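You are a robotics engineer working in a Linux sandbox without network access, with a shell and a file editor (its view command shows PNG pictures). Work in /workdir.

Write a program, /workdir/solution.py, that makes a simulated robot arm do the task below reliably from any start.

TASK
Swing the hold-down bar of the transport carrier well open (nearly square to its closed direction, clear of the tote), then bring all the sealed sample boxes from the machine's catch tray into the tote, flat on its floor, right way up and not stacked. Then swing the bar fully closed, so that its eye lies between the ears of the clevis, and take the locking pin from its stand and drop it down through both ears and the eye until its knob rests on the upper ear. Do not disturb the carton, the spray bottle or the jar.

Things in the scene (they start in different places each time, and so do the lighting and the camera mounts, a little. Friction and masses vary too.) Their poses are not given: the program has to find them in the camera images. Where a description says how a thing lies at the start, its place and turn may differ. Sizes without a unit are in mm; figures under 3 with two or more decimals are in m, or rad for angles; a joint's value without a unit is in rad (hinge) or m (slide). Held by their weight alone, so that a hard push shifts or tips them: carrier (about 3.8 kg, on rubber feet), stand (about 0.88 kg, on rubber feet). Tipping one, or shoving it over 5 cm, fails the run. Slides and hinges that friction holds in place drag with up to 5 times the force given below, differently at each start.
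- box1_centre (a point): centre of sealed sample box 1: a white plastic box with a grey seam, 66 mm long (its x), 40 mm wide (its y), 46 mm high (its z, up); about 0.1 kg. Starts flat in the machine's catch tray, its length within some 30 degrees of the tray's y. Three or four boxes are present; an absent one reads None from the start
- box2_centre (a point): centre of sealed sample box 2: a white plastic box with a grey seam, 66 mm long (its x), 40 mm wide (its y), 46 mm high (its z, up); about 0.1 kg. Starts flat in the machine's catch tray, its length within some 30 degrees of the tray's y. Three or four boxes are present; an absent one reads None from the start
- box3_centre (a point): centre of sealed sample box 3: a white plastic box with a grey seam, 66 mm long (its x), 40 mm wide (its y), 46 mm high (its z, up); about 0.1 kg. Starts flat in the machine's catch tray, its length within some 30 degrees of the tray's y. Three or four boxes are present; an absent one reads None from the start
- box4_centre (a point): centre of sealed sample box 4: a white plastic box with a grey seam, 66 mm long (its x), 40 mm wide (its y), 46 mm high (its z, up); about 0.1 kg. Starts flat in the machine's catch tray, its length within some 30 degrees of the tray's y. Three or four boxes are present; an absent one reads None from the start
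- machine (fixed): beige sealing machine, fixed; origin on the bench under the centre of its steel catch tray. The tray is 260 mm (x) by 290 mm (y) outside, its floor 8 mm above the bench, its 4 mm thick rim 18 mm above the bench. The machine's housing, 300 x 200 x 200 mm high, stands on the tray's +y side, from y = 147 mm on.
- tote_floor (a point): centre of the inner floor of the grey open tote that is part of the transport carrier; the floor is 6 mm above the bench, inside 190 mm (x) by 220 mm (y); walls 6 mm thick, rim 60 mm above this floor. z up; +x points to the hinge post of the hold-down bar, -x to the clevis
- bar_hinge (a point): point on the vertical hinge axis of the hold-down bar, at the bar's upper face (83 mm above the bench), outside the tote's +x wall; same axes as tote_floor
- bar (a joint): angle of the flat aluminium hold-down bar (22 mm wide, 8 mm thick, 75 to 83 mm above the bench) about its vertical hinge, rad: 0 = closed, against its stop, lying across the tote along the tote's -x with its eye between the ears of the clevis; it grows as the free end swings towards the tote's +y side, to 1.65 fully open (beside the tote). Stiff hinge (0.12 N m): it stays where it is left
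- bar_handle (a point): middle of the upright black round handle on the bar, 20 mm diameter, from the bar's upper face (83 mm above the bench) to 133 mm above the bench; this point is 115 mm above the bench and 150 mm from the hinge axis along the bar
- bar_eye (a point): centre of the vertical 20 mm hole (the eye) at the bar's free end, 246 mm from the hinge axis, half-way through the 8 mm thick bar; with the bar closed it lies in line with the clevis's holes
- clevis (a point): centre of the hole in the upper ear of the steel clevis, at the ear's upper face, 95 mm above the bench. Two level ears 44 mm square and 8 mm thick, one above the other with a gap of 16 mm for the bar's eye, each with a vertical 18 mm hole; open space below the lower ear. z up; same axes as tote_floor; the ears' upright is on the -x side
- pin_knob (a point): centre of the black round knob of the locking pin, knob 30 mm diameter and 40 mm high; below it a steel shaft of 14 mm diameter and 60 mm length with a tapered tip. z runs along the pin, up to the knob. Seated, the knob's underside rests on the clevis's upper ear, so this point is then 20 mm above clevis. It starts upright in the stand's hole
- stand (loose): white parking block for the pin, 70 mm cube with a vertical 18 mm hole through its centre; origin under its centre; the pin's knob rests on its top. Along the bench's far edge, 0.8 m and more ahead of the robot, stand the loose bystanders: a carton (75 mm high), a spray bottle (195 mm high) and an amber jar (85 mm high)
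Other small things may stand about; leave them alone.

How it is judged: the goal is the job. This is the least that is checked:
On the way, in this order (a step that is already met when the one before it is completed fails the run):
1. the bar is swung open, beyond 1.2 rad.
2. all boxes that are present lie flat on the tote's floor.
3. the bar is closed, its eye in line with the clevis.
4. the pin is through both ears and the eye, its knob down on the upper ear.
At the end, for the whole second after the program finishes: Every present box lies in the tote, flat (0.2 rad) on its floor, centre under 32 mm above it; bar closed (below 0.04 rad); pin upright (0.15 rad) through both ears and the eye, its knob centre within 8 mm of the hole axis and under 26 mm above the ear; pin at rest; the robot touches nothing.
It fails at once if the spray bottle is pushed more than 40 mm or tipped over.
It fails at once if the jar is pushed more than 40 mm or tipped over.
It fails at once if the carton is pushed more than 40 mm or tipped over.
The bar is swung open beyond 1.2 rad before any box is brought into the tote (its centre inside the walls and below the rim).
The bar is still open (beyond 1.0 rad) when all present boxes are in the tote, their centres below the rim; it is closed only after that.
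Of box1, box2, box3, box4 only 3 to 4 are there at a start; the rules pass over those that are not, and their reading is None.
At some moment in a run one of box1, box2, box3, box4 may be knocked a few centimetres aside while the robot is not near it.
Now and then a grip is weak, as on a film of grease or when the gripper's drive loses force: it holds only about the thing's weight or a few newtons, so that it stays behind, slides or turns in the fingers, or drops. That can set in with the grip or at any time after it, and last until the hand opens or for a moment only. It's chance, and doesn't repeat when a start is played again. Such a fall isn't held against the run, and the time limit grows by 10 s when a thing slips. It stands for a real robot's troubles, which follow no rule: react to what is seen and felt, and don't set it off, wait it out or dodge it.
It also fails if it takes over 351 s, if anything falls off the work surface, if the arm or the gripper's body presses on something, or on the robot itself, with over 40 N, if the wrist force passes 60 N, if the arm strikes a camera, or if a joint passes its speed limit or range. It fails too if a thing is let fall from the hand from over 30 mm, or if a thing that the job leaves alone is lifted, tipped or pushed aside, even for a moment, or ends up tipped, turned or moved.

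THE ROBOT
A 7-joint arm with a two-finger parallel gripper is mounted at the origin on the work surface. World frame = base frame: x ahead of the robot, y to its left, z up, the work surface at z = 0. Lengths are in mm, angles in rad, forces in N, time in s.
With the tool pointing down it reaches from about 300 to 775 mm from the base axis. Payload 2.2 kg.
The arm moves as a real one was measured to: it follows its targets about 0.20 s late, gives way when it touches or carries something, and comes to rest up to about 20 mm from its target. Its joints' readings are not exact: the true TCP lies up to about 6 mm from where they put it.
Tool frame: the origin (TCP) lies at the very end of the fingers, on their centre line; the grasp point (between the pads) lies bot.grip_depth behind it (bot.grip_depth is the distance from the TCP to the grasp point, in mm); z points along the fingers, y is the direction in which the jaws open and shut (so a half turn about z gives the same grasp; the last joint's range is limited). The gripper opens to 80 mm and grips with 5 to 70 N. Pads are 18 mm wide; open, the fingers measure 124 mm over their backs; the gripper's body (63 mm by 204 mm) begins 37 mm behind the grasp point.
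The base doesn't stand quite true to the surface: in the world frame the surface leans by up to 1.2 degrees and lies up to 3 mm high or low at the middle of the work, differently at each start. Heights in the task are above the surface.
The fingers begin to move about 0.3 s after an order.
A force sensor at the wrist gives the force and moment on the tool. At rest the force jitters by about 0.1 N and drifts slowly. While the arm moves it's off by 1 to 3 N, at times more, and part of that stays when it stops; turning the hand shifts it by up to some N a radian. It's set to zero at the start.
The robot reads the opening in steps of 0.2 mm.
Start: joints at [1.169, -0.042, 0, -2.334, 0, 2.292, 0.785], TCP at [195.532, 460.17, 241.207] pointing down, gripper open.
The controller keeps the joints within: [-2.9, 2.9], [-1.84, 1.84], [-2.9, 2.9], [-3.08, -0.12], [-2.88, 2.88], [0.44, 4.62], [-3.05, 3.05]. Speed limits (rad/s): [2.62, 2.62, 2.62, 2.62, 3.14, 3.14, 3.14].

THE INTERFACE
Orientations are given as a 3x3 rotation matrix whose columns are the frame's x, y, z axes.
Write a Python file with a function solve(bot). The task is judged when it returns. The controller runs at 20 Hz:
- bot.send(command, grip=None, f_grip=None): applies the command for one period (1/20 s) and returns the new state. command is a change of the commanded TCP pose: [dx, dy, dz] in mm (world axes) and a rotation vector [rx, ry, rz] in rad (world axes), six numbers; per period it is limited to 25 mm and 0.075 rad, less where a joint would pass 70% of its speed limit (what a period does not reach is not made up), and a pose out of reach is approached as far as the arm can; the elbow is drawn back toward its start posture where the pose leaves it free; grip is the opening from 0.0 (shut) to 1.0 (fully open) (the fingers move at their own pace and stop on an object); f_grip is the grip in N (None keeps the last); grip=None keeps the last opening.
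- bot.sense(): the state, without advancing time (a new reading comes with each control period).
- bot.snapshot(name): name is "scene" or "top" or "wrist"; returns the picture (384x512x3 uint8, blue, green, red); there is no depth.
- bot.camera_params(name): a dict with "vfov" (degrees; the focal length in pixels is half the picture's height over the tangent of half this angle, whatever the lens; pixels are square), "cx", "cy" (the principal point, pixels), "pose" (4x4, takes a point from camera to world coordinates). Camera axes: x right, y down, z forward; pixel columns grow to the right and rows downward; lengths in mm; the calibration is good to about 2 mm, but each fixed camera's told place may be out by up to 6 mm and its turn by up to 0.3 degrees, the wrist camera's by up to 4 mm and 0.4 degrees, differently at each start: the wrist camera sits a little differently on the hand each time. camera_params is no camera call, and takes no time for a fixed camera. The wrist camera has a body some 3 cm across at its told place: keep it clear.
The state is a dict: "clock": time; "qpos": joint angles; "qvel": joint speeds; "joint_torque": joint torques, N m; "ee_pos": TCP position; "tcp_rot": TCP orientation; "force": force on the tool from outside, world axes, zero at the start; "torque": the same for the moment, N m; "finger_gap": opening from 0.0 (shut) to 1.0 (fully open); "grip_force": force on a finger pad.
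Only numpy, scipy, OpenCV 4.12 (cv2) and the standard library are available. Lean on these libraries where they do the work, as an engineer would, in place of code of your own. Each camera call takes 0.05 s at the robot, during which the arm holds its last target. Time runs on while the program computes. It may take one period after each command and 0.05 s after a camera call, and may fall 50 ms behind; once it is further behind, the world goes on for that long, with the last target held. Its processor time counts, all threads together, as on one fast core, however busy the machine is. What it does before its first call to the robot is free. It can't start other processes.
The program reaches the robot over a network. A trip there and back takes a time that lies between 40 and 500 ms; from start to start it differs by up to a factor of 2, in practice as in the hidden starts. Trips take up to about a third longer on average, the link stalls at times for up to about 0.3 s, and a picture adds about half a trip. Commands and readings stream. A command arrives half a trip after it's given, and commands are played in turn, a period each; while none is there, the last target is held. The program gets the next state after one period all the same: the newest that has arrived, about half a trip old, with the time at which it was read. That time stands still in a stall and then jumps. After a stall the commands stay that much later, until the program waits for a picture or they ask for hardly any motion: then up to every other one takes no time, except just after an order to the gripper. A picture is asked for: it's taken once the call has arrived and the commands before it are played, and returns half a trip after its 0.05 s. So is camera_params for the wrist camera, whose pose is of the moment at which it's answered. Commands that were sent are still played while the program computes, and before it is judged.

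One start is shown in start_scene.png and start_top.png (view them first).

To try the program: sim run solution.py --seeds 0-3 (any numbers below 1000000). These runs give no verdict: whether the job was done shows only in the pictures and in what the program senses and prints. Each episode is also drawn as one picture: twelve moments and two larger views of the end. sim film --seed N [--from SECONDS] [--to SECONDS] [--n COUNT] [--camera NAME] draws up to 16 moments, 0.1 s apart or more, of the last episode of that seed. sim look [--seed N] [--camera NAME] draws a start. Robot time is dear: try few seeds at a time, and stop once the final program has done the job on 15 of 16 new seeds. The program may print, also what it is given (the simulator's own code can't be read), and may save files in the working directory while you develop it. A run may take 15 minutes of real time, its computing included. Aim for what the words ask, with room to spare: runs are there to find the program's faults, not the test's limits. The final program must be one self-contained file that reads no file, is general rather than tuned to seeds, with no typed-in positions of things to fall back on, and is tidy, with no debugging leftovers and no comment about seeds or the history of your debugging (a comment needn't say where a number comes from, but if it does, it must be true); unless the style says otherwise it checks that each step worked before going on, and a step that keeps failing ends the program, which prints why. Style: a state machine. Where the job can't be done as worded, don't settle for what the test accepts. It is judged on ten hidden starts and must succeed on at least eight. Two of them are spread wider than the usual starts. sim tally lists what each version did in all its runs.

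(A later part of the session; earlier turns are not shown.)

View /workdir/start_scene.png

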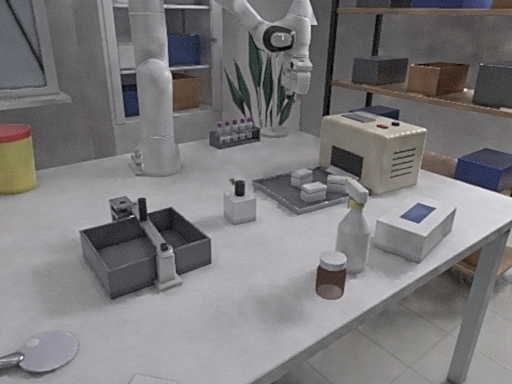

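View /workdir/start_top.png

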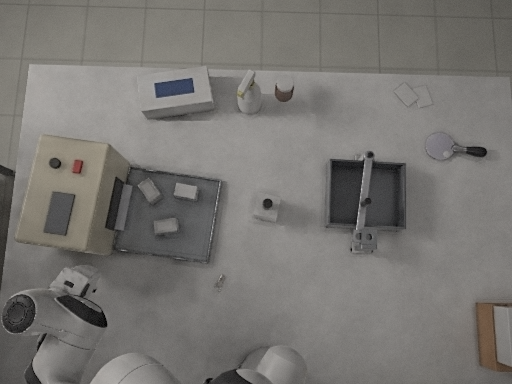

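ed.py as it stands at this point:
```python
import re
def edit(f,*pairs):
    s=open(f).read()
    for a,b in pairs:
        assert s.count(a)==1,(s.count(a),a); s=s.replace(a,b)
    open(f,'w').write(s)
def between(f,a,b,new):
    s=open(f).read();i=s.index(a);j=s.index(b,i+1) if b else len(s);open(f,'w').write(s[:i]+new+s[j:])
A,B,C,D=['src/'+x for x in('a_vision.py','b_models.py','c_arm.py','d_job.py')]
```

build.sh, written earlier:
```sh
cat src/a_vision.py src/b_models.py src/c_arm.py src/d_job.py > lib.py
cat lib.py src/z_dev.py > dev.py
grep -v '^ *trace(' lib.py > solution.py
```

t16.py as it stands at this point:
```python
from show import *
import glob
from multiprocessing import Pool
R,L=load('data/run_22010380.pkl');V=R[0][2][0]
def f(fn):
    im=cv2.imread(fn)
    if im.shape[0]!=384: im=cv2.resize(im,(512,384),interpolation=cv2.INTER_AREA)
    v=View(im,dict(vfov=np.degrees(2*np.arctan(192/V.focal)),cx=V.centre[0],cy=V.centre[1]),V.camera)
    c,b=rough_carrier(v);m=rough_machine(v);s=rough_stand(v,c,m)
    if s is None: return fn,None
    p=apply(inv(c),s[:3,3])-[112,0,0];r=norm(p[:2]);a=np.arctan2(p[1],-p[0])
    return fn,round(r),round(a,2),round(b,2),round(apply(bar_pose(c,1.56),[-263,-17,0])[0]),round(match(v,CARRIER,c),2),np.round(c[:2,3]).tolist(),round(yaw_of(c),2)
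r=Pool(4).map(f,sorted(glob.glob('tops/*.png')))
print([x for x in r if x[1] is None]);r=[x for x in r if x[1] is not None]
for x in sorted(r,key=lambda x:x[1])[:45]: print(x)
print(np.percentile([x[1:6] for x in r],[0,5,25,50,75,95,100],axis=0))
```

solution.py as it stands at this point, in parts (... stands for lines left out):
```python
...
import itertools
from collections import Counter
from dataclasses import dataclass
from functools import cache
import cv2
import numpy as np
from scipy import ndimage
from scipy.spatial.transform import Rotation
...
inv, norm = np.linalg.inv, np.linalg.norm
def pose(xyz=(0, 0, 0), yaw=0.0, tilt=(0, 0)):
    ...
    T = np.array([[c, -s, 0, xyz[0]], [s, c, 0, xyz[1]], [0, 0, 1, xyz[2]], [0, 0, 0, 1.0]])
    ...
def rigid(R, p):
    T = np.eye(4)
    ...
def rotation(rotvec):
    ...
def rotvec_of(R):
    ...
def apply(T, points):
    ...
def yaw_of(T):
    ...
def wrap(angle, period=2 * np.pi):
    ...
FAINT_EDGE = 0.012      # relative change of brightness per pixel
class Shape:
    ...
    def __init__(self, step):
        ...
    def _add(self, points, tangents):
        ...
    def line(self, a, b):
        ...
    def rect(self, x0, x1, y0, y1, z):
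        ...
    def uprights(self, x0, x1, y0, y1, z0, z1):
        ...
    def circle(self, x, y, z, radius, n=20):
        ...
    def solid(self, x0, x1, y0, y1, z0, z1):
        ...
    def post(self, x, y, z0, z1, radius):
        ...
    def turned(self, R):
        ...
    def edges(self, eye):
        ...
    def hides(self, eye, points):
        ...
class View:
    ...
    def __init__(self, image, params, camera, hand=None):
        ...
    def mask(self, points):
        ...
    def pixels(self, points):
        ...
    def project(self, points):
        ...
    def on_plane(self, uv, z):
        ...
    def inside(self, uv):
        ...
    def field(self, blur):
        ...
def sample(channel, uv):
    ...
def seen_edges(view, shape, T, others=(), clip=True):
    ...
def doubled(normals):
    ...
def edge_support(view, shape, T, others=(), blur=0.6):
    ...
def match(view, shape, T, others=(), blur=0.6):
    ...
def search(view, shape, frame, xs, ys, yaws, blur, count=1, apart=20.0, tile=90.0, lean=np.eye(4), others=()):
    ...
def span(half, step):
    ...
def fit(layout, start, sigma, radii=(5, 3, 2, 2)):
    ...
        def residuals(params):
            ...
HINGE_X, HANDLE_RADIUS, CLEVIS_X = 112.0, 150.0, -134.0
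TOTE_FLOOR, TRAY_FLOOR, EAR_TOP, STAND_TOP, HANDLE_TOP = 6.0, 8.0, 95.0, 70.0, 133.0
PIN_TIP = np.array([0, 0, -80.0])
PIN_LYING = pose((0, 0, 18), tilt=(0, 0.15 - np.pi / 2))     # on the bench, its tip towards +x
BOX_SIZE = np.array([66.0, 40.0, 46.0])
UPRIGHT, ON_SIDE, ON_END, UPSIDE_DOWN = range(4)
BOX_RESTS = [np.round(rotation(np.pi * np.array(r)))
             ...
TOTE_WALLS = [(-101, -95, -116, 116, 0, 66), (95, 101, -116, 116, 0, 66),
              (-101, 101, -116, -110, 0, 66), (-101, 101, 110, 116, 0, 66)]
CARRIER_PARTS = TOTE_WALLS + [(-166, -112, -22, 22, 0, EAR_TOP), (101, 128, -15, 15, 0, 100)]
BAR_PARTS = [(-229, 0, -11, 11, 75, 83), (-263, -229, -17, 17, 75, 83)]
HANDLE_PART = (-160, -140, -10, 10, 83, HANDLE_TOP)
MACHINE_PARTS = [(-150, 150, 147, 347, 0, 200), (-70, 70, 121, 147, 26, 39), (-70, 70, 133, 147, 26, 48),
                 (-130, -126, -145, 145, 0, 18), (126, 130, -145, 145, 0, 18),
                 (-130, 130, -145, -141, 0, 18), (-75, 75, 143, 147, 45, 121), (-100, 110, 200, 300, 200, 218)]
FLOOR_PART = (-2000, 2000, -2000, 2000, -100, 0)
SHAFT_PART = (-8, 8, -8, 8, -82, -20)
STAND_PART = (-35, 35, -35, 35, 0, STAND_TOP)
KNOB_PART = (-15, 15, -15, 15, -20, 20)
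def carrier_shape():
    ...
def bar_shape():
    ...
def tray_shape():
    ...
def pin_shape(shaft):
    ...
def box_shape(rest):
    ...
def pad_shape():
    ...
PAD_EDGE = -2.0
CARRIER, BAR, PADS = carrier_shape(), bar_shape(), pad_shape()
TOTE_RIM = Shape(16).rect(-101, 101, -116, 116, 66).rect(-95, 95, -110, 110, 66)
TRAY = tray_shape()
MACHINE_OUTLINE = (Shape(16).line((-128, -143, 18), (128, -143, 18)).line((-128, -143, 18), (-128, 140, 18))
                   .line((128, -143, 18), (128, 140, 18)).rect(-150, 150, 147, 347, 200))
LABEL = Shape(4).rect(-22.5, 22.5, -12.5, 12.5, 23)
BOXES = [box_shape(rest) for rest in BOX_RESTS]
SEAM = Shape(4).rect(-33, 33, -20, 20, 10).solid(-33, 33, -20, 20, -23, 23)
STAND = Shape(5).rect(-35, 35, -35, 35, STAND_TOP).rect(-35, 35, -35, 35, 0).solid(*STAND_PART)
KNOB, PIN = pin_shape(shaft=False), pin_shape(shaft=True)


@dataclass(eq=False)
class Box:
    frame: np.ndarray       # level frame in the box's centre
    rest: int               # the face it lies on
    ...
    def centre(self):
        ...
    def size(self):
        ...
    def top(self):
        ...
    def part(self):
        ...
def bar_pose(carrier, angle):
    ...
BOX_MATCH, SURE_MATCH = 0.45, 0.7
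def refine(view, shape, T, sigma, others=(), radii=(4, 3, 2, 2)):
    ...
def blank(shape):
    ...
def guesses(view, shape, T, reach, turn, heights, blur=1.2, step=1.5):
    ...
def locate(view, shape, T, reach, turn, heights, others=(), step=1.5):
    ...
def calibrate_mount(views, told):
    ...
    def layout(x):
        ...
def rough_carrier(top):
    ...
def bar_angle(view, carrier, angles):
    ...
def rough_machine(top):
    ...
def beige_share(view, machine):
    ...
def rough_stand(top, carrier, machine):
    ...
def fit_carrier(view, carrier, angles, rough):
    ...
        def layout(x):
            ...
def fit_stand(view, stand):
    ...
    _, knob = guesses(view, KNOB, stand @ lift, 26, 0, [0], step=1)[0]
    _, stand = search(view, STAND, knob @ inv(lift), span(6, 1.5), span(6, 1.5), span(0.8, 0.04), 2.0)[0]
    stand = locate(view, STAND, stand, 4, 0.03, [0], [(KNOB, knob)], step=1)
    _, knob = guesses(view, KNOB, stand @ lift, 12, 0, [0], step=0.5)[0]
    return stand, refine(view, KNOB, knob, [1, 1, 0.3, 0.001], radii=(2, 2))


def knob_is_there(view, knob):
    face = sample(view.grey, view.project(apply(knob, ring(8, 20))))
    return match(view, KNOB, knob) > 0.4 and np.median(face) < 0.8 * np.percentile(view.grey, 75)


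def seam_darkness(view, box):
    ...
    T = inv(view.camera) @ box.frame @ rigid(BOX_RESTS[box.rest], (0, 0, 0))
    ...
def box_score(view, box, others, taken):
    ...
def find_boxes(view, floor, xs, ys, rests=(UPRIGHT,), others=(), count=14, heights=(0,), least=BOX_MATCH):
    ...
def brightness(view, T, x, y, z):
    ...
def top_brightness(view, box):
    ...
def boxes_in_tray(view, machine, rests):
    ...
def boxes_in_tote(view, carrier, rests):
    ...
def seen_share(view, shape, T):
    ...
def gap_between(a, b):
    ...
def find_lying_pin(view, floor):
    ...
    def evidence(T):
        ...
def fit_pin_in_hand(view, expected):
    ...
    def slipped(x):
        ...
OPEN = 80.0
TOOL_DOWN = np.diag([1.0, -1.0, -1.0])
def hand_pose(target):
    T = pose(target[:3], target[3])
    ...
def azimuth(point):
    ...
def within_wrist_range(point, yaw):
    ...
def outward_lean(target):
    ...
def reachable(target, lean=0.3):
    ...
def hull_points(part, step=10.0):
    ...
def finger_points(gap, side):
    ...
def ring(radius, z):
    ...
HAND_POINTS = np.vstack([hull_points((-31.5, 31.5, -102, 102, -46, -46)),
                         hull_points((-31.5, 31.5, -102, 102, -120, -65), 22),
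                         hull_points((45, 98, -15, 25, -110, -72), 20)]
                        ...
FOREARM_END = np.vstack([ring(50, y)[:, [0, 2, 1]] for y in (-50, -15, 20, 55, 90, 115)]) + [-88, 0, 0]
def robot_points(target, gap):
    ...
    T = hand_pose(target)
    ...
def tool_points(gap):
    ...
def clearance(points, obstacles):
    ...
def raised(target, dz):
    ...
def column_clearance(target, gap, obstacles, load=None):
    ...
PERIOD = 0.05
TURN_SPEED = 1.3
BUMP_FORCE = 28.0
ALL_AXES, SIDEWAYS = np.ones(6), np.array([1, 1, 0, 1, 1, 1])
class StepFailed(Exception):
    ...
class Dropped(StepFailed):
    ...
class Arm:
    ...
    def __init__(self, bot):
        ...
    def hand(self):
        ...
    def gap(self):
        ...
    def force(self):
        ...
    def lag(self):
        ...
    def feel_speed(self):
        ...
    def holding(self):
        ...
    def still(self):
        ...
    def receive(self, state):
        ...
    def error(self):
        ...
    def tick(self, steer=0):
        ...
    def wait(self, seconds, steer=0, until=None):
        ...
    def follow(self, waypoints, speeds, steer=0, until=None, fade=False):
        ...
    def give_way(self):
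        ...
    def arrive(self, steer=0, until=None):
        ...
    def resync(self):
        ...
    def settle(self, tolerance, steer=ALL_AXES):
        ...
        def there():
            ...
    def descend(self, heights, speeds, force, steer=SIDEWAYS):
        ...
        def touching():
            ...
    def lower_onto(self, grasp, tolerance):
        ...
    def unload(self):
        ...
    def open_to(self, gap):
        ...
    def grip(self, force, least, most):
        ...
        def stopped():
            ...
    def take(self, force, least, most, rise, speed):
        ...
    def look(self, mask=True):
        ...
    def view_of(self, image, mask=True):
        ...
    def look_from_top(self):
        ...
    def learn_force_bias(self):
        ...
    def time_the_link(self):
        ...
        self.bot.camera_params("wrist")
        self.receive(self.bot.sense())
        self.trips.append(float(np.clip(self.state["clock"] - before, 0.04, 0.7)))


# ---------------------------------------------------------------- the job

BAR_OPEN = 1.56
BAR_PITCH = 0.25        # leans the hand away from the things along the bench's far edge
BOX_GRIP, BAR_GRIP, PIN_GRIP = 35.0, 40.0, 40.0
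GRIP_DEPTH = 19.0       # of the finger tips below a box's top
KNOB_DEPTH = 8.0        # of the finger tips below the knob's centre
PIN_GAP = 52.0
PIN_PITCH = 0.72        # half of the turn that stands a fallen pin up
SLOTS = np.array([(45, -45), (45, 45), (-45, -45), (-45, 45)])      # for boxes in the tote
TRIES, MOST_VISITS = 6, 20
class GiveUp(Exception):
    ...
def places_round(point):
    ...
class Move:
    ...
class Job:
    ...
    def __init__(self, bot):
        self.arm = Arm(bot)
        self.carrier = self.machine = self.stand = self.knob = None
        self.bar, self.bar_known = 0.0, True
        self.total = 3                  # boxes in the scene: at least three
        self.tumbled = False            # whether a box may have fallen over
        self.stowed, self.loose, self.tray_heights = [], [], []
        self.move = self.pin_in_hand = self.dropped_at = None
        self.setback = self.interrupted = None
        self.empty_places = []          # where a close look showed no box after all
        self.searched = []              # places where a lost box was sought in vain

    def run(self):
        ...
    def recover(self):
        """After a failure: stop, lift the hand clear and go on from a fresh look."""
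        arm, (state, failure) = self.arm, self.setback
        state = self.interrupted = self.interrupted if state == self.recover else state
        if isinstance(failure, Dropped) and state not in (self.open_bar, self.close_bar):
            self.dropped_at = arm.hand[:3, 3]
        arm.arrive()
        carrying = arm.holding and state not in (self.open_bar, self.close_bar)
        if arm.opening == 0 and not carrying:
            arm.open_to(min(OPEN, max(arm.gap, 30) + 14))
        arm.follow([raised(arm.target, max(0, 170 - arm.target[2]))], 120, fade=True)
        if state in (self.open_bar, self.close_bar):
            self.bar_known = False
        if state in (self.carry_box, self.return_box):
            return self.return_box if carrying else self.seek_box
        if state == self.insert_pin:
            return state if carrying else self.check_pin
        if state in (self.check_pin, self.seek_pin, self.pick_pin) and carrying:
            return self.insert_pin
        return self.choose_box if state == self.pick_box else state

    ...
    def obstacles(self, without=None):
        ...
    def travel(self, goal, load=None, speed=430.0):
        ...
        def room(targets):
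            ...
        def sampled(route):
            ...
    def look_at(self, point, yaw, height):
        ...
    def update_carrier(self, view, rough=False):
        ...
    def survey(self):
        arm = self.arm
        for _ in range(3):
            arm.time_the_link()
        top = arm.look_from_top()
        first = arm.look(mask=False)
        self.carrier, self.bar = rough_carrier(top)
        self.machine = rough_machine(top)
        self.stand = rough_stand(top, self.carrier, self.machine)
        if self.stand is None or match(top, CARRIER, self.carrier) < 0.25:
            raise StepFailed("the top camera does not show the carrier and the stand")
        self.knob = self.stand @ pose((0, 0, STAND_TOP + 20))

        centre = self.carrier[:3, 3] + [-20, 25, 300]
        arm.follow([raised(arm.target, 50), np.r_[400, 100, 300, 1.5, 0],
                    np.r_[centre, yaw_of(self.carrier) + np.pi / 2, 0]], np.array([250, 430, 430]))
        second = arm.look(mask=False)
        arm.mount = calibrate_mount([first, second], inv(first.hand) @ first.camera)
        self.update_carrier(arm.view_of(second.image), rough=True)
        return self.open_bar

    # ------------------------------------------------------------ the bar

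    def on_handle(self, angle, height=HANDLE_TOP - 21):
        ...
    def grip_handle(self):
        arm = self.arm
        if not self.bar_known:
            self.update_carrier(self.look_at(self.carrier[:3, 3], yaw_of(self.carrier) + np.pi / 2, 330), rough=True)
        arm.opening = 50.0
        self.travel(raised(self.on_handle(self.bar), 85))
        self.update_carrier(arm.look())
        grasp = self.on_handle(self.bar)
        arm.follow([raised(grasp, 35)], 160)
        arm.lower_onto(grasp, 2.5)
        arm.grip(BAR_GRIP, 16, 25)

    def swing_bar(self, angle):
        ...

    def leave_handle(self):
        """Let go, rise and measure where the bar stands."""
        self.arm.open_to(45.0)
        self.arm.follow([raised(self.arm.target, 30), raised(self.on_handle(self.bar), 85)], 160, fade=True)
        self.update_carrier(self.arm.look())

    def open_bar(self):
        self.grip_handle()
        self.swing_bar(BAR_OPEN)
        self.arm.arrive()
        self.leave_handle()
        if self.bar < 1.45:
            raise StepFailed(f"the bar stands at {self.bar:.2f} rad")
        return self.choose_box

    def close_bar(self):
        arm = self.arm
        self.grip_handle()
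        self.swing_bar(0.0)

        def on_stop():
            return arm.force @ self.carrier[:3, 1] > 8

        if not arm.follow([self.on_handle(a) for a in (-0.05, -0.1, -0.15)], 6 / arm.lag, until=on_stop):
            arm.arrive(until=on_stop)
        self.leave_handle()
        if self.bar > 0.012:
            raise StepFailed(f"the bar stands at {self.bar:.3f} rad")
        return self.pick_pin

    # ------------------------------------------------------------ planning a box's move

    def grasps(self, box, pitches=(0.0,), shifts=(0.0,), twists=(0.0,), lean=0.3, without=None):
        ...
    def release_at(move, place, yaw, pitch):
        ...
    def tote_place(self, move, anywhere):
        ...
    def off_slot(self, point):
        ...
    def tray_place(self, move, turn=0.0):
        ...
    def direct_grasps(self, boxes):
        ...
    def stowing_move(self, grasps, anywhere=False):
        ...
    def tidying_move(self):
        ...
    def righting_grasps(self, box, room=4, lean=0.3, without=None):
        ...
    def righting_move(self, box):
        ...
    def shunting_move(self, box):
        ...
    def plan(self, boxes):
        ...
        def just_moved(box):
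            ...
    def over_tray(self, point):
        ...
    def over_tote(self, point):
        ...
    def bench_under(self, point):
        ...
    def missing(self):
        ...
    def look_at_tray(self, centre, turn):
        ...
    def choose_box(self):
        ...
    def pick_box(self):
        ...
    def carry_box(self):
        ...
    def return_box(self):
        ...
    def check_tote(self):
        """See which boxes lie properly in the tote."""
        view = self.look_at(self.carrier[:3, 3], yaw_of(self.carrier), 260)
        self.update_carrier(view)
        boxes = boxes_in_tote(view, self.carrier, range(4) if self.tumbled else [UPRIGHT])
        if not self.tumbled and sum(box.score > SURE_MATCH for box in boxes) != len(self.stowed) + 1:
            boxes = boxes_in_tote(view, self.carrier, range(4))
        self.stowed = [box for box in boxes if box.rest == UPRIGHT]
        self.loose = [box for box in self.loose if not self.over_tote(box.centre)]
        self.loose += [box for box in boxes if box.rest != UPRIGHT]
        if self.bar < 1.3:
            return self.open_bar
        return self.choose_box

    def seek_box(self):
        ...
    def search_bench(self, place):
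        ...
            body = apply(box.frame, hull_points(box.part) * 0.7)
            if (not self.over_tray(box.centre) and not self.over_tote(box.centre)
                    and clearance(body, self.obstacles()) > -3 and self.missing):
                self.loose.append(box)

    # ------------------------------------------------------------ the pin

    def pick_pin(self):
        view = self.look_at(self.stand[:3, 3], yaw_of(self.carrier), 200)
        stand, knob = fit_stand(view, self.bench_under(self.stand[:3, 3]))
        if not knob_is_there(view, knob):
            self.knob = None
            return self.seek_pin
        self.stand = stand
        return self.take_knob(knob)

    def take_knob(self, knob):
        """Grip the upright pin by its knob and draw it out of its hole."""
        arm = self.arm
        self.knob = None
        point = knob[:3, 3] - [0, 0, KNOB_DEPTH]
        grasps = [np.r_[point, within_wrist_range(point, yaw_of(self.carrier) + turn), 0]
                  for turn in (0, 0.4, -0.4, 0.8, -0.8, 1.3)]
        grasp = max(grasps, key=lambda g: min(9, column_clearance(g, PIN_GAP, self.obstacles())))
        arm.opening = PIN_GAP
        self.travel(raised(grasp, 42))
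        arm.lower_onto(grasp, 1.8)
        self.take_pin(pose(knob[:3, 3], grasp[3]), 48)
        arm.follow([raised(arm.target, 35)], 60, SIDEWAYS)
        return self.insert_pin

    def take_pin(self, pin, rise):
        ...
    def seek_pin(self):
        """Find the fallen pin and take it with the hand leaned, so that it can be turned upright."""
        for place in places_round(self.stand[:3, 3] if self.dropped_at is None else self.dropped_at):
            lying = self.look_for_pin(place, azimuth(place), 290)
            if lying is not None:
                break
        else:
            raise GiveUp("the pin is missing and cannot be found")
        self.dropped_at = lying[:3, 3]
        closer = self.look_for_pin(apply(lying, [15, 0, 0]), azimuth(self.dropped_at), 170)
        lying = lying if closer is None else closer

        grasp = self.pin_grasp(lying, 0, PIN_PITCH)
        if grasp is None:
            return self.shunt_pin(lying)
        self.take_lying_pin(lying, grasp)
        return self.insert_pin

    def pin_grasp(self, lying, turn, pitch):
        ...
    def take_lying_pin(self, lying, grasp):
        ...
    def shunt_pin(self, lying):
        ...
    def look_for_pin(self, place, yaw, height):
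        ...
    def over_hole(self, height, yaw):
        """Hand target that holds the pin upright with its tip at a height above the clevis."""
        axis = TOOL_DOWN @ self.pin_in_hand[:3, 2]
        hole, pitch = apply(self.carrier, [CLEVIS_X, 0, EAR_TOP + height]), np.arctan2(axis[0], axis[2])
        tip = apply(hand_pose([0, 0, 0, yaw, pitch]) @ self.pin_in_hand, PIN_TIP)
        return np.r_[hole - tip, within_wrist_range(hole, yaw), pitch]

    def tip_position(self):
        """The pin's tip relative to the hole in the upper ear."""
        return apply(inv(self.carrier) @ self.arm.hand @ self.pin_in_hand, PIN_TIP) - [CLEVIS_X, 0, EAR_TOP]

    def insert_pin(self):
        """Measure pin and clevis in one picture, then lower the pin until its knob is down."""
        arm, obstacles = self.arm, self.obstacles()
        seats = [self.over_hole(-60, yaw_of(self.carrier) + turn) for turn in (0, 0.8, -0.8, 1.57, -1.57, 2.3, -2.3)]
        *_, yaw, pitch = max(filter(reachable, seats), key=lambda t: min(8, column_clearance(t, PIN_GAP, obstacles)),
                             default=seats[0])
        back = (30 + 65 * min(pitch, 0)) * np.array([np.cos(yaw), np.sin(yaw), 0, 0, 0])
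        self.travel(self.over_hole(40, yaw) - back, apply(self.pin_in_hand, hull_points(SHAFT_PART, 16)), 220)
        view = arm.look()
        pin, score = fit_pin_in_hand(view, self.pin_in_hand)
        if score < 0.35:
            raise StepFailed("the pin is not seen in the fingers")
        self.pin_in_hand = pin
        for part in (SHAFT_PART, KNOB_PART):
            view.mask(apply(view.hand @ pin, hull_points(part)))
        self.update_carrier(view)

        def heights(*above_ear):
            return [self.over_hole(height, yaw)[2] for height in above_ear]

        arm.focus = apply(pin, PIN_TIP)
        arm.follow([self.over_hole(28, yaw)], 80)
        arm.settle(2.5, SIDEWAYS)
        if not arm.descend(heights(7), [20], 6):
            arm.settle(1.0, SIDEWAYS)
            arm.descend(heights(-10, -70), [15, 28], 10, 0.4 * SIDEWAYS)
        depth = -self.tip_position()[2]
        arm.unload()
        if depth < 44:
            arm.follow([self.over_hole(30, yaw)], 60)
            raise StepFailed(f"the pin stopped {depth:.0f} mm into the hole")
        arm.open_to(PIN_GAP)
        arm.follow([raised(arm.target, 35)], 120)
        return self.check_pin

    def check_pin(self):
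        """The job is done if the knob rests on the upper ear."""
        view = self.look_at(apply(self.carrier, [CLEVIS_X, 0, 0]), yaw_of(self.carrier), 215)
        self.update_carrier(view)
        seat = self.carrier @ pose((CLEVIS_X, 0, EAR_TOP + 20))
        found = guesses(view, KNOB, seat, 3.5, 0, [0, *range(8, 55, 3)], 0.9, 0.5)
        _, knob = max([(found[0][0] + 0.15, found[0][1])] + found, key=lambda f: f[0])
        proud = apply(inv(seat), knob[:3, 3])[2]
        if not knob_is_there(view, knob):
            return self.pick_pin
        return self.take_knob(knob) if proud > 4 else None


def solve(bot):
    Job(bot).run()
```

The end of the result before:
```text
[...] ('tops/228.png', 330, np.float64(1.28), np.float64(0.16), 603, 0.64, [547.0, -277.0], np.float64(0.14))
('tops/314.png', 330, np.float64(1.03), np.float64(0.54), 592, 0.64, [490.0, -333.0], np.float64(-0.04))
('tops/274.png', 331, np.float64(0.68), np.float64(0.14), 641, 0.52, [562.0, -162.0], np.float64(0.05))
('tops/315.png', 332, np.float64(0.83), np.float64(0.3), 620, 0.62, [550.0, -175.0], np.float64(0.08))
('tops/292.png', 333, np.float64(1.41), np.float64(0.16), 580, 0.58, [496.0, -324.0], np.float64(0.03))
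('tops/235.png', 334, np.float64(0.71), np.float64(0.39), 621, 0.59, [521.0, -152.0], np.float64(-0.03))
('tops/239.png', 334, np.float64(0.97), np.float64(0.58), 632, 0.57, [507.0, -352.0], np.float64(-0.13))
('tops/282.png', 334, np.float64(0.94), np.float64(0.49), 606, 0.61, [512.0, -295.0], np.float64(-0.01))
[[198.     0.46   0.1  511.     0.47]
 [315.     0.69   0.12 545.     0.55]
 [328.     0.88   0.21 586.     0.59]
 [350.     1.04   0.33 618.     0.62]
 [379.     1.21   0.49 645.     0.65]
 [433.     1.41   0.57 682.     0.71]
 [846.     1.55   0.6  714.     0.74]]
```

```bash
cd /workdir && cat > e21.py <<'E'
from ed import *
edit(B,("KNOB, PIN = pin_shape","STAND_HOLE = Shape(5).circle(0, 0, STAND_TOP, 9, 32)\nKNOB, PIN = pin_shape"),
('''def knob_is_there(''','''def fit_empty_stand(view, stand):
    """Pose of the stand from its hole, the dark spot in its top."""
    def darkness(T):
        inside, outside = (sample(view.grey, view.project(apply(T, ring(r, STAND_TOP)))) for r in (6.5, 11.5))
        return np.mean(np.log((outside + 3) / (inside + 3)))

    found = search(view, STAND_HOLE, stand, span(16, 0.5), span(16, 0.5), [0.0], 0.9, count=5, apart=3)
    stand = max((T for _, T in found), key=lambda T: match(view, STAND_HOLE, T) + darkness(T))
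    return refine(view, STAND_HOLE, stand, [1, 1, 0.3, 0.001], radii=(2, 2))


def knob_is_there('''))
s=open(D).read()
def rep(a,b,new):
    global s
    i=s.index(a);j=s.index(b,i);s=s[:i]+new+s[j:]
rep('    def open_bar','    def close_bar','''    def move_bar(self, angle):
        self.grip_handle()
        self.swing_bar(angle)
        self.arm.arrive()
        self.leave_handle()
        if abs(self.bar - angle) > 0.11:
            raise StepFailed(f"the bar stands at {self.bar:.2f} rad")

    def pin_blocks_bar(self):
        swept = [(bar_pose(self.carrier, angle), part) for angle in np.linspace(0, BAR_OPEN, 40) for part in BAR_PARTS]
        return clearance(apply(self.stand, ring(15, 79)), swept) < 18

    def park_pin(self):
        """The pin's knob stands in the bar's way, so the pin waits in the clevis while the bar is open."""
        if abs(self.bar - BAR_AJAR) > 0.1:
            self.move_bar(BAR_AJAR)
        self.parked = True
        return self.start_pin_move("stand", "clevis", self.open_bar)

    def unpark_pin(self):
        """Swing the bar back past the stand, then return the pin to it."""
        self.move_bar(BAR_AJAR)
        self.parked = False
        return self.start_pin_move("clevis", "stand", self.close_bar)

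    def open_bar(self):
        self.move_bar(BAR_OPEN)
        return self.choose_box

''')
rep('    def pick_pin','    def take_knob','''    def start_pin_move(self, source, goal, then):
        self.pin_source, self.pin_goal, self.after_pin, self.dropped_at = source, goal, then, None
        return self.pick_pin

    def mouth(self, hole):
        """Frame in the upper end of the stand's or the clevis's hole."""
        if hole == "stand":
            return self.stand @ pose((0, 0, STAND_TOP))
        return self.carrier @ pose((CLEVIS_X, 0, EAR_TOP))

    def find_knob(self, hole):
        """Look at a hole; returns the knob's pose if the pin is in it, else None."""
        if hole == "stand":
            view = self.look_at(self.stand[:3, 3], yaw_of(self.carrier), 200)
            stand, knob = fit_stand(view, self.bench_under(self.stand[:3, 3]))
            if knob_is_there(view, knob):
                self.stand = stand
        else:
            view = self.look_at(apply(self.carrier, [CLEVIS_X, 0, 0]), yaw_of(self.carrier), 215)
            self.update_carrier(view)
            seat = self.mouth(hole) @ pose((0, 0, 20))
            (score, seated), *proud = guesses(view, KNOB, seat, 3.5, 0, [0, *range(8, 55, 3)], 0.9, 0.5)
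            _, knob = max([(score + 0.15, seated)] + proud, key=lambda f: f[0])
        trace("knob", view, knob, hole, match(view, KNOB, knob), knob_is_there(view, knob))
        self.knob = knob if knob_is_there(view, knob) else None
        return self.knob

    def pick_pin(self):
        knob = self.find_knob(self.pin_source)
        return self.seek_pin if knob is None else self.take_knob(knob)

''')
rep('    def check_pin','def solve','''    def check_pin(self):
        """The pin is in place if its knob rests on the hole."""
        knob = self.find_knob(self.pin_goal)
        if knob is None:
            return self.pick_pin
        proud = knob[2, 3] - 20 - self.mouth(self.pin_goal)[2, 3]
        return self.take_knob(knob) if proud > 4 else self.after_pin


''')
open(D,'w').write(s)
edit(D,("BAR_OPEN = 1.56\n","BAR_OPEN = 1.56\nBAR_AJAR = 0.3          # leaves the clevis free\n"),
('''        self.setback = self.interrupted = None
''','''        self.pin_source = self.pin_goal = self.after_pin = None
        self.parked = False             # whether the pin waits in the clevis
        self.setback = self.interrupted = None
'''),
('''        if isinstance(failure, Dropped) and state not in (self.open_bar, self.close_bar):''','''        at_bar = state in (self.open_bar, self.close_bar, self.park_pin, self.unpark_pin)
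        if isinstance(failure, Dropped) and not at_bar:'''),
("arm.holding and state not in (self.open_bar, self.close_bar)","arm.holding and not at_bar"),
('''        if state in (self.open_bar, self.close_bar):
            self.bar_known''','''        if at_bar:
            self.bar_known'''),
('''        self.knob = self.stand @ pose((0, 0, STAND_TOP + 20))

''','''        to_stand = self.stand[:2, 3] - self.carrier[:2, 3]

'''),
('''rough=True)
        return self.open_bar
''','''rough=True)
        self.stand[:2, 3] = self.carrier[:2, 3] + to_stand
        self.knob = self.mouth("stand") @ pose((0, 0, 20))
        return self.park_pin if self.pin_blocks_bar() else self.open_bar
'''),
('''        arm = self.arm
        self.grip_handle()
        self.swing_bar(0.0)''','''        if self.parked:
            return self.unpark_pin
        arm = self.arm
        self.grip_handle()
        self.swing_bar(0.0)'''),
('''rad")
        return self.pick_pin

    # ---''','''rad")
        return self.start_pin_move("stand", "clevis", None)

    # ---'''),
("for turn in (0, 0.4, -0.4, 0.8, -0.8, 1.3)]","for turn in (0, 0.4, -0.4, 0.8, -0.8, 1.3, 1.7)]"),
("self.stand[:3, 3] if self.dropped_at is None else self.dropped_at):\n            lying","self.mouth(self.pin_source)[:3, 3] if self.dropped_at is None else self.dropped_at):\n            lying"),
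("at a height above the clevis.","at a height above the hole."),
("hole, pitch = apply(self.carrier, [CLEVIS_X, 0, EAR_TOP + height]),","hole, pitch = apply(self.mouth(self.pin_goal), [0, 0, height]),"),
('''        """The pin's tip relative to the hole in the upper ear."""
        return apply(inv(self.carrier) @ self.arm.hand @ self.pin_in_hand, PIN_TIP) - [CLEVIS_X, 0, EAR_TOP]''',
'''        """The pin's tip relative to the hole's mouth."""
        return apply(inv(self.mouth(self.pin_goal)) @ self.arm.hand @ self.pin_in_hand, PIN_TIP)'''),
("Measure pin and clevis in one picture","Measure pin and hole in one picture"),
('''        self.update_carrier(view)

        def heights(*above_ear):
            return [self.over_hole(height, yaw)[2] for height in above_ear]''','''        if self.pin_goal == "stand":
            self.stand = fit_empty_stand(view, self.stand)
            trace("hole", view, self.stand, match(view, STAND_HOLE, self.stand))
        else:
            self.update_carrier(view)

        def heights(*above_hole):
            return [self.over_hole(height, yaw)[2] for height in above_hole]'''))
E
python e21.py; sh build.sh; sim run dev.py --seeds 104,203 > out.txt; grep -v ' carrier \| s  \(cho\|pick_b\|carry\|check_t\)\|set down\| plan \| box \| tray ' out.txt | cut -c1-220
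```

```text
seed 104: ran (235.2 s, 9.57 s of it while the program computed)
  peaks (forces smoothed over 0.04 s; joint_speed as a share of its limit): {'wrist_N': 11.9, 'joint_speed': 0.65}
  printed:
       0.1 s  survey
          .1.6 top [ 515.6 -227.7    0.4] y-0.035 | 0.420 | [547.3 195.8   6.5] y-0.099 | [559.9 -45.3   0. ] y0.000
       6.1 s  park_pin
      16.6 s  pick_pin
          .19.0 knob [574.2 -49.7  89.8] y0.038 | stand | 0.888 | True
      26.3 s  insert_pin
          .28.9 pin [-1.1 -0.  -9.9] y-0.001 | 0.822 | [-0.4  0.  -8. ] y-0.001 | [ 0.03  0.   -1.  ]
          .33.6 aimed [ 0.94 -0.41  5.01]
          .37.6 inserted [  2.34   0.82 -57.67] | [-2.26  2.37  8.76]
      39.0 s  check_pin
          .40.5 knob [ 391.1 -231.2  114.5] y-0.016 | clevis | 0.797 | True
      40.5 s  open_bar
          .72.4 tote [ 525.4 -234.7   -1.6] y-0.018 | B0[ 574.5 -282.2   27.4] y-0.01 s0.92
          .93.2 tote [ 525.4 -234.5   -1.6] y-0.016 | B0[ 574.5 -281.8   27.7] y-0.00 s0.95 B0[ 570.9 -196.1   27. ] y-0.03 s0.85
      98.6 s  recover
          .120.2 tote [ 525.4 -234.9   -1.5] y-0.017 | B0[ 574.6 -282.3   27.9] y-0.01 s0.94 B0[ 570.8 -196.6   27.1] y3.11 s0.80 B0[ 484.1 -280.8   27.8] y1.55 s0.80
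          .161.7 tote [ 525.5 -234.8   -1.4] y-0.016 | B0[ 574.6 -282.1   28. ] y-0.01 s0.95 B0[ 483.6 -280.7   27.8] y1.55 s0.86 B0[ 571.  -196.6   27.2] y3.11 s0.82 B0[ 483.  -196.8   27.2] y3.10 s0.81
     161.7 s  close_bar
     161.7 s  unpark_pin
     173.6 s  pick_pin
          .175.9 knob [ 391.1 -232.   114.5] y-0.018 | clevis | 0.810 | True
     183.1 s  insert_pin
          .186.0 pin [-0.4  0.  -8.1] y-0.001 | 0.836 | [ 0.2  0.  -7.4] y-0.001 | [ 0.03  0.02 -1.  ]
          .186.0 hole [574.3 -49.3  -0.1] y0.038 | 0.934
          .191.2 aimed [ 0.75 -0.6   2.46]
          .195.2 inserted [ -1.61   1.81 -57.99] | [-2.22  0.8   7.24]
     196.7 s  check_pin
          .198.1 knob [572.3 -51.3  89.6] y0.040 | stand | 0.882 | True
     198.1 s  close_bar
     209.8 s  pick_pin
          .212.4 knob [572.4 -50.8  88.9] y0.038 | stand | 0.899 | True
     219.5 s  insert_pin
          .222.3 pin [ -0.7   0.2 -11. ] y-0.001 | 0.801 | [-0.3  0.  -7.9] y-0.001 | [ 0.03  0.02 -1.  ]
          .227.0 aimed [ 0.98 -0.33  5.01]
          .230.9 inserted [  2.6    1.57 -57.31] | [-2.61  2.59  9.15]
     232.3 s  check_pin
          .233.7 knob [ 391.2 -231.1  114.4] y-0.015 | clevis | 0.798 | True
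    Done after 234 s.
    saved data/run_23224556.pkl trips [0.1417, 0.1416, 0.1417]
seed 203: ran (232.88 s, 9.84 s of it while the program computed)
  peaks (forces smoothed over 0.04 s; joint_speed as a share of its limit): {'wrist_N': 12.11, 'joint_speed': 0.62}
  printed:
       0.1 s  survey
          .1.8 top [ 497.8 -280.7    4.4] y-0.020 | 0.465 | [506.3 277.9  -5.2] y0.292 | [449.9 -93.8   0. ] y0.000
       6.7 s  park_pin
      17.9 s  pick_pin
          .20.7 knob [ 452.8 -103.1   93.4] y-0.024 | stand | 0.783 | True
      28.1 s  insert_pin
          .30.5 pin [-0.6  0.2 -9.6] y-0.001 | 0.751 | [-0.   0.  -6.9] y-0.001 | [ 0. -0. -1.]
          .35.7 aimed [0.71 0.1  4.21]
          .39.8 inserted [  1.7    0.67 -58.48] | [-1.76  1.83  7.07]
      41.2 s  check_pin
          .42.7 knob [ 367.7 -290.8  121. ] y-0.009 | clevis | 0.560 | True
      42.7 s  open_bar
          .75.2 tote [ 502.7 -294.2    6.2] y-0.012 | B0[ 549.6 -342.    36.7] y-0.00 s0.94
          .97.7 tote [ 502.9 -294.     6.3] y-0.010 | B0[ 549.8 -341.6   37. ] y-0.01 s0.97 B0[ 548.9 -255.1   34.8] y-0.00 s0.93
          .120.2 tote [ 502.4 -294.     5.3] y-0.010 | B0[ 548.5 -255.    33.8] y0.00 s0.98 B0[ 549.3 -341.5   36. ] y-0.00 s0.95 B0[ 456.5 -344.3   35. ] y-0.01 s0.91
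          .157.9 tote [ 502.8 -294.2    6.4] y-0.009 | B0[ 549.2 -255.2   34.9] y0.00 s0.99 B0[ 549.9 -341.7   37.1] y-0.01 s0.97 B0[ 457.2 -344.4   36. ] y-0.01 s0.92 B0[ 457.  -255.2   33.9] y0.01 s0.86
     157.9 s  close_bar
     157.9 s  unpark_pin
     170.0 s  pick_pin
          .172.4 knob [ 367.  -291.1  120.4] y-0.008 | clevis | 0.615 | True
     179.6 s  insert_pin
          .182.2 pin [-0.4  0.  -8.4] y-0.001 | 0.740 | [ 0.   0.  -7.6] y-0.001 | [ 0.01  0.   -1.  ]
          .182.2 hole [ 453.2 -102.5    3.6] y-0.024 | 0.748
          .187.1 aimed [ 0.97 -0.2   4.37]
          .191.2 inserted [ -1.45   0.43 -58.07] | [-4.55  1.42  8.51]
     192.6 s  check_pin
          .194.1 knob [ 451.7 -104.6   93.6] y-0.022 | stand | 0.648 | True
     194.1 s  close_bar
     206.5 s  pick_pin
          .209.2 knob [ 451.5 -104.6   93.2] y-0.020 | stand | 0.732 | True
     216.4 s  insert_pin
          .219.3 pin [ -0.7   0.  -10. ] y-0.001 | 0.769 | [-0.1  0.  -6.9] y-0.001 | [ 0.01  0.   -1.  ]
          .224.4 aimed [ 0.69 -0.03  4.31]
          .228.4 inserted [  1.89   0.84 -57.85] | [-1.95  1.96  7.81]
     229.9 s  check_pin
          .231.3 knob [ 367.8 -290.6  120.9] y-0.008 | clevis | 0.648 | True
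    Done after 231 s.
    saved data/run_23234676.pkl trips [0.175, 0.16670000000000001, 0.15830000000000005]
seed 104 drawn, picture: /workdir/pics/film_30_104.png
seed 203 drawn, picture: /workdir/pics/film_30_203.png
2 run
```

View /workdir/pics/film_30_104.png

```bash
cd /workdir && grep -B6 -A6 failed out.txt | cut -c1-200; cat > t17.py <<'E'
exec(open('t16.py').read().split('def f(')[0])
def f(fn):
    im=cv2.imread(fn)
    if im.shape[0]!=384: im=cv2.resize(im,(512,384),interpolation=cv2.INTER_AREA)
    v=View(im,dict(vfov=np.degrees(2*np.arctan(192/V.focal)),cx=V.centre[0],cy=V.centre[1]),V.camera)
    c,b=rough_carrier(v);m=rough_machine(v);s=rough_stand(v,c,m)
    im=pic('top',int(fn[5:8]),[v,c,b,m,s])
    return fn,norm((apply(inv(c),s[:3,3])-[112,0,0])[:2]),match(v,MACHINE_OUTLINE,m),match(v,STAND,s),im,np.r_[m[:2,3],yaw_of(m),s[:2,3]]
r=Pool(4).map(f,sorted(glob.glob('tops/*.png')))
sel=sorted(r,key=lambda x:-x[1])[:3]+sorted(r,key=lambda x:x[2])[:3]+sorted(r,key=lambda x:x[3])[:3]
print([(x[0],np.round(x[1:4],2)) for x in sel]);cv2.imwrite('m.png',grid([x[4] for x in sel],3))
print(np.percentile([x[5] for x in r],[0,3,50,97,100],axis=0))
E
python t17.py
```

View /workdir/m.png

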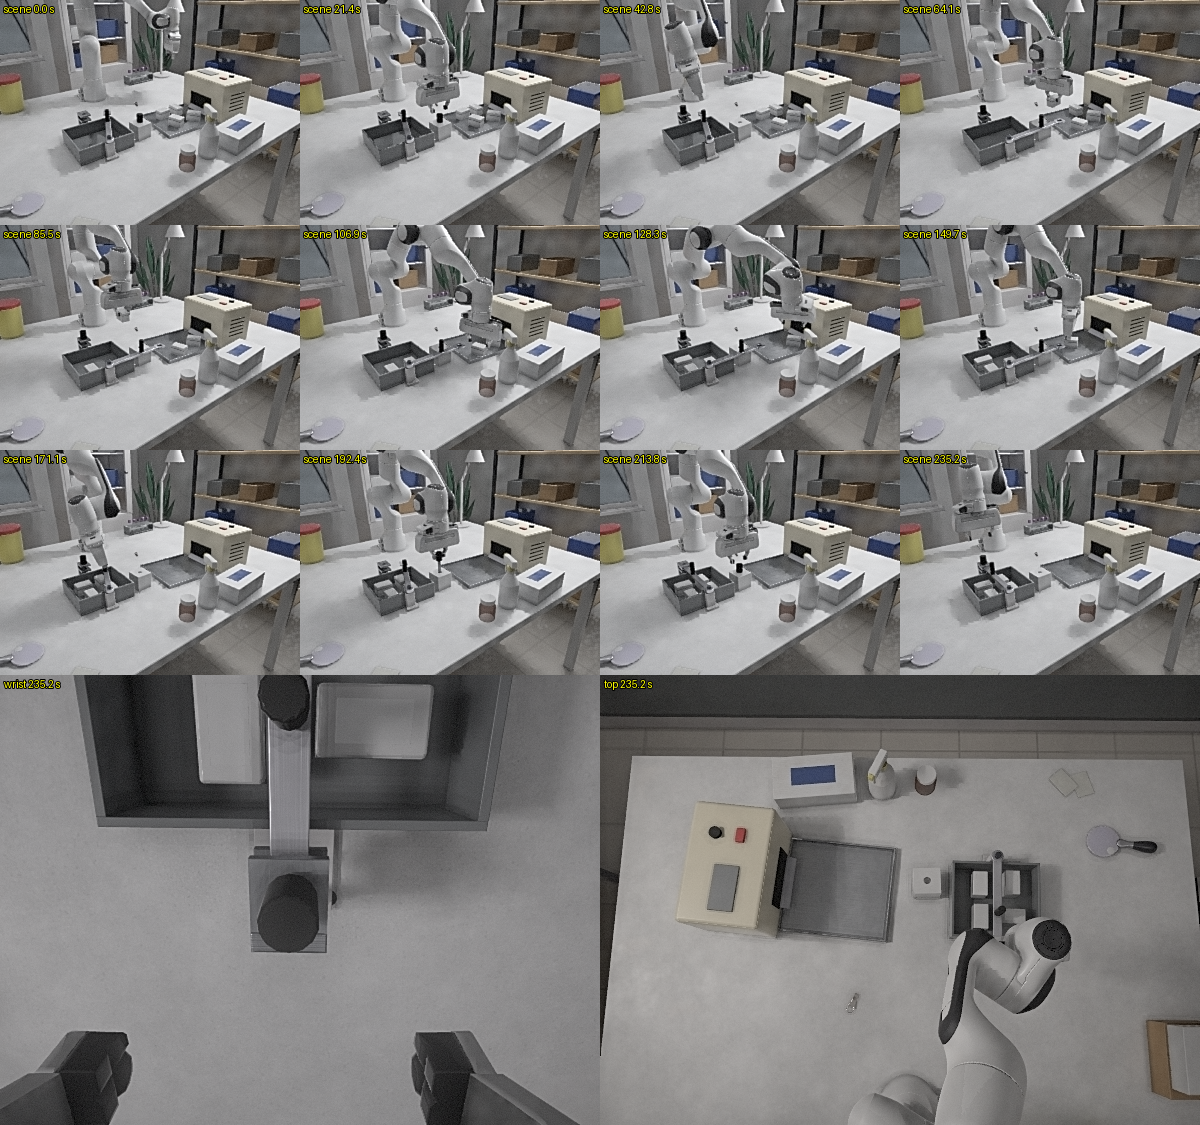

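```text
          .93.2 tote [ 525.4 -234.5   -1.6] y-0.016 | B0[ 574.5 -281.8   27.7] y-0.00 s0.95 B0[ 570.9 -196.1   27. ] y-0.03 s0.85
      93.2 s  choose_box
          .96.0 tray [563.8 187.8  -1.4] y-0.091 | B0[646.2 122.1  29.7] y0.29 s0.97 B0[618.6 246.3  29.6] y0.59 s0.81
          .96.0 plan [646.21 122.05  33.71  -1.28   0.  ] | [ 479.79 -274.7    31.71   -0.02    0.  ] | 66.000 | True | 7.051
      96.0 s  pick_box
          .98.6 box B0[646.2 122.1  29.7] y0.29 s0.97
              pick_box failed: the box is not as it was seen before
      98.6 s  recover
      99.7 s  choose_box
          .101.8 tray [563.7 187.9  -1.4] y-0.091 | B0[646.  122.2  29.7] y0.30 s0.97 B0[618.4 246.4  29.6] y0.57 s0.85
          .101.8 plan [645.96 122.19  33.69  -1.27   0.  ] | [ 479.79 -274.7    31.71   -0.02    0.  ] | 66.000 | True | 7.054
     101.8 s  pick_box
          .105.4 box B0[646.  122.2  29.7] y0.30 s0.97 | B0[641.7 129.2  25.4] y0.31 s0.49
[('tops/290.png', array([845.73,   0.56,   0.3 ])), ('tops/205.png', array([491.32,   0.61,   0.67])), ('tops/319.png', array([456.83,   0.58,   0.43])), ('tops/254.png', array([352.74,   0.48,   0.56])), ('tops/258.png', array([327.21,   0.49,   0.56])), ('tops/310.png', array([422.88,   0.49,   0.49])), ('tops/290.png', array([845.73,   0.56,   0.3 ])), ('tops/255.png', array([334.69,   0.61,   0.3 ])), ('tops/262.png', array([326.38,   0.52,   0.31]))]
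[[ 353.978  141.037   -0.55   230.774 -111.145]
 [ 393.236  178.551   -0.425  388.127  -77.44 ]
 [ 500.242  288.099    0.077  450.765   36.78 ]
 [ 593.525  374.399    0.473  549.915  139.403]
 [ 604.328  401.974    0.566  580.383  557.831]]
```

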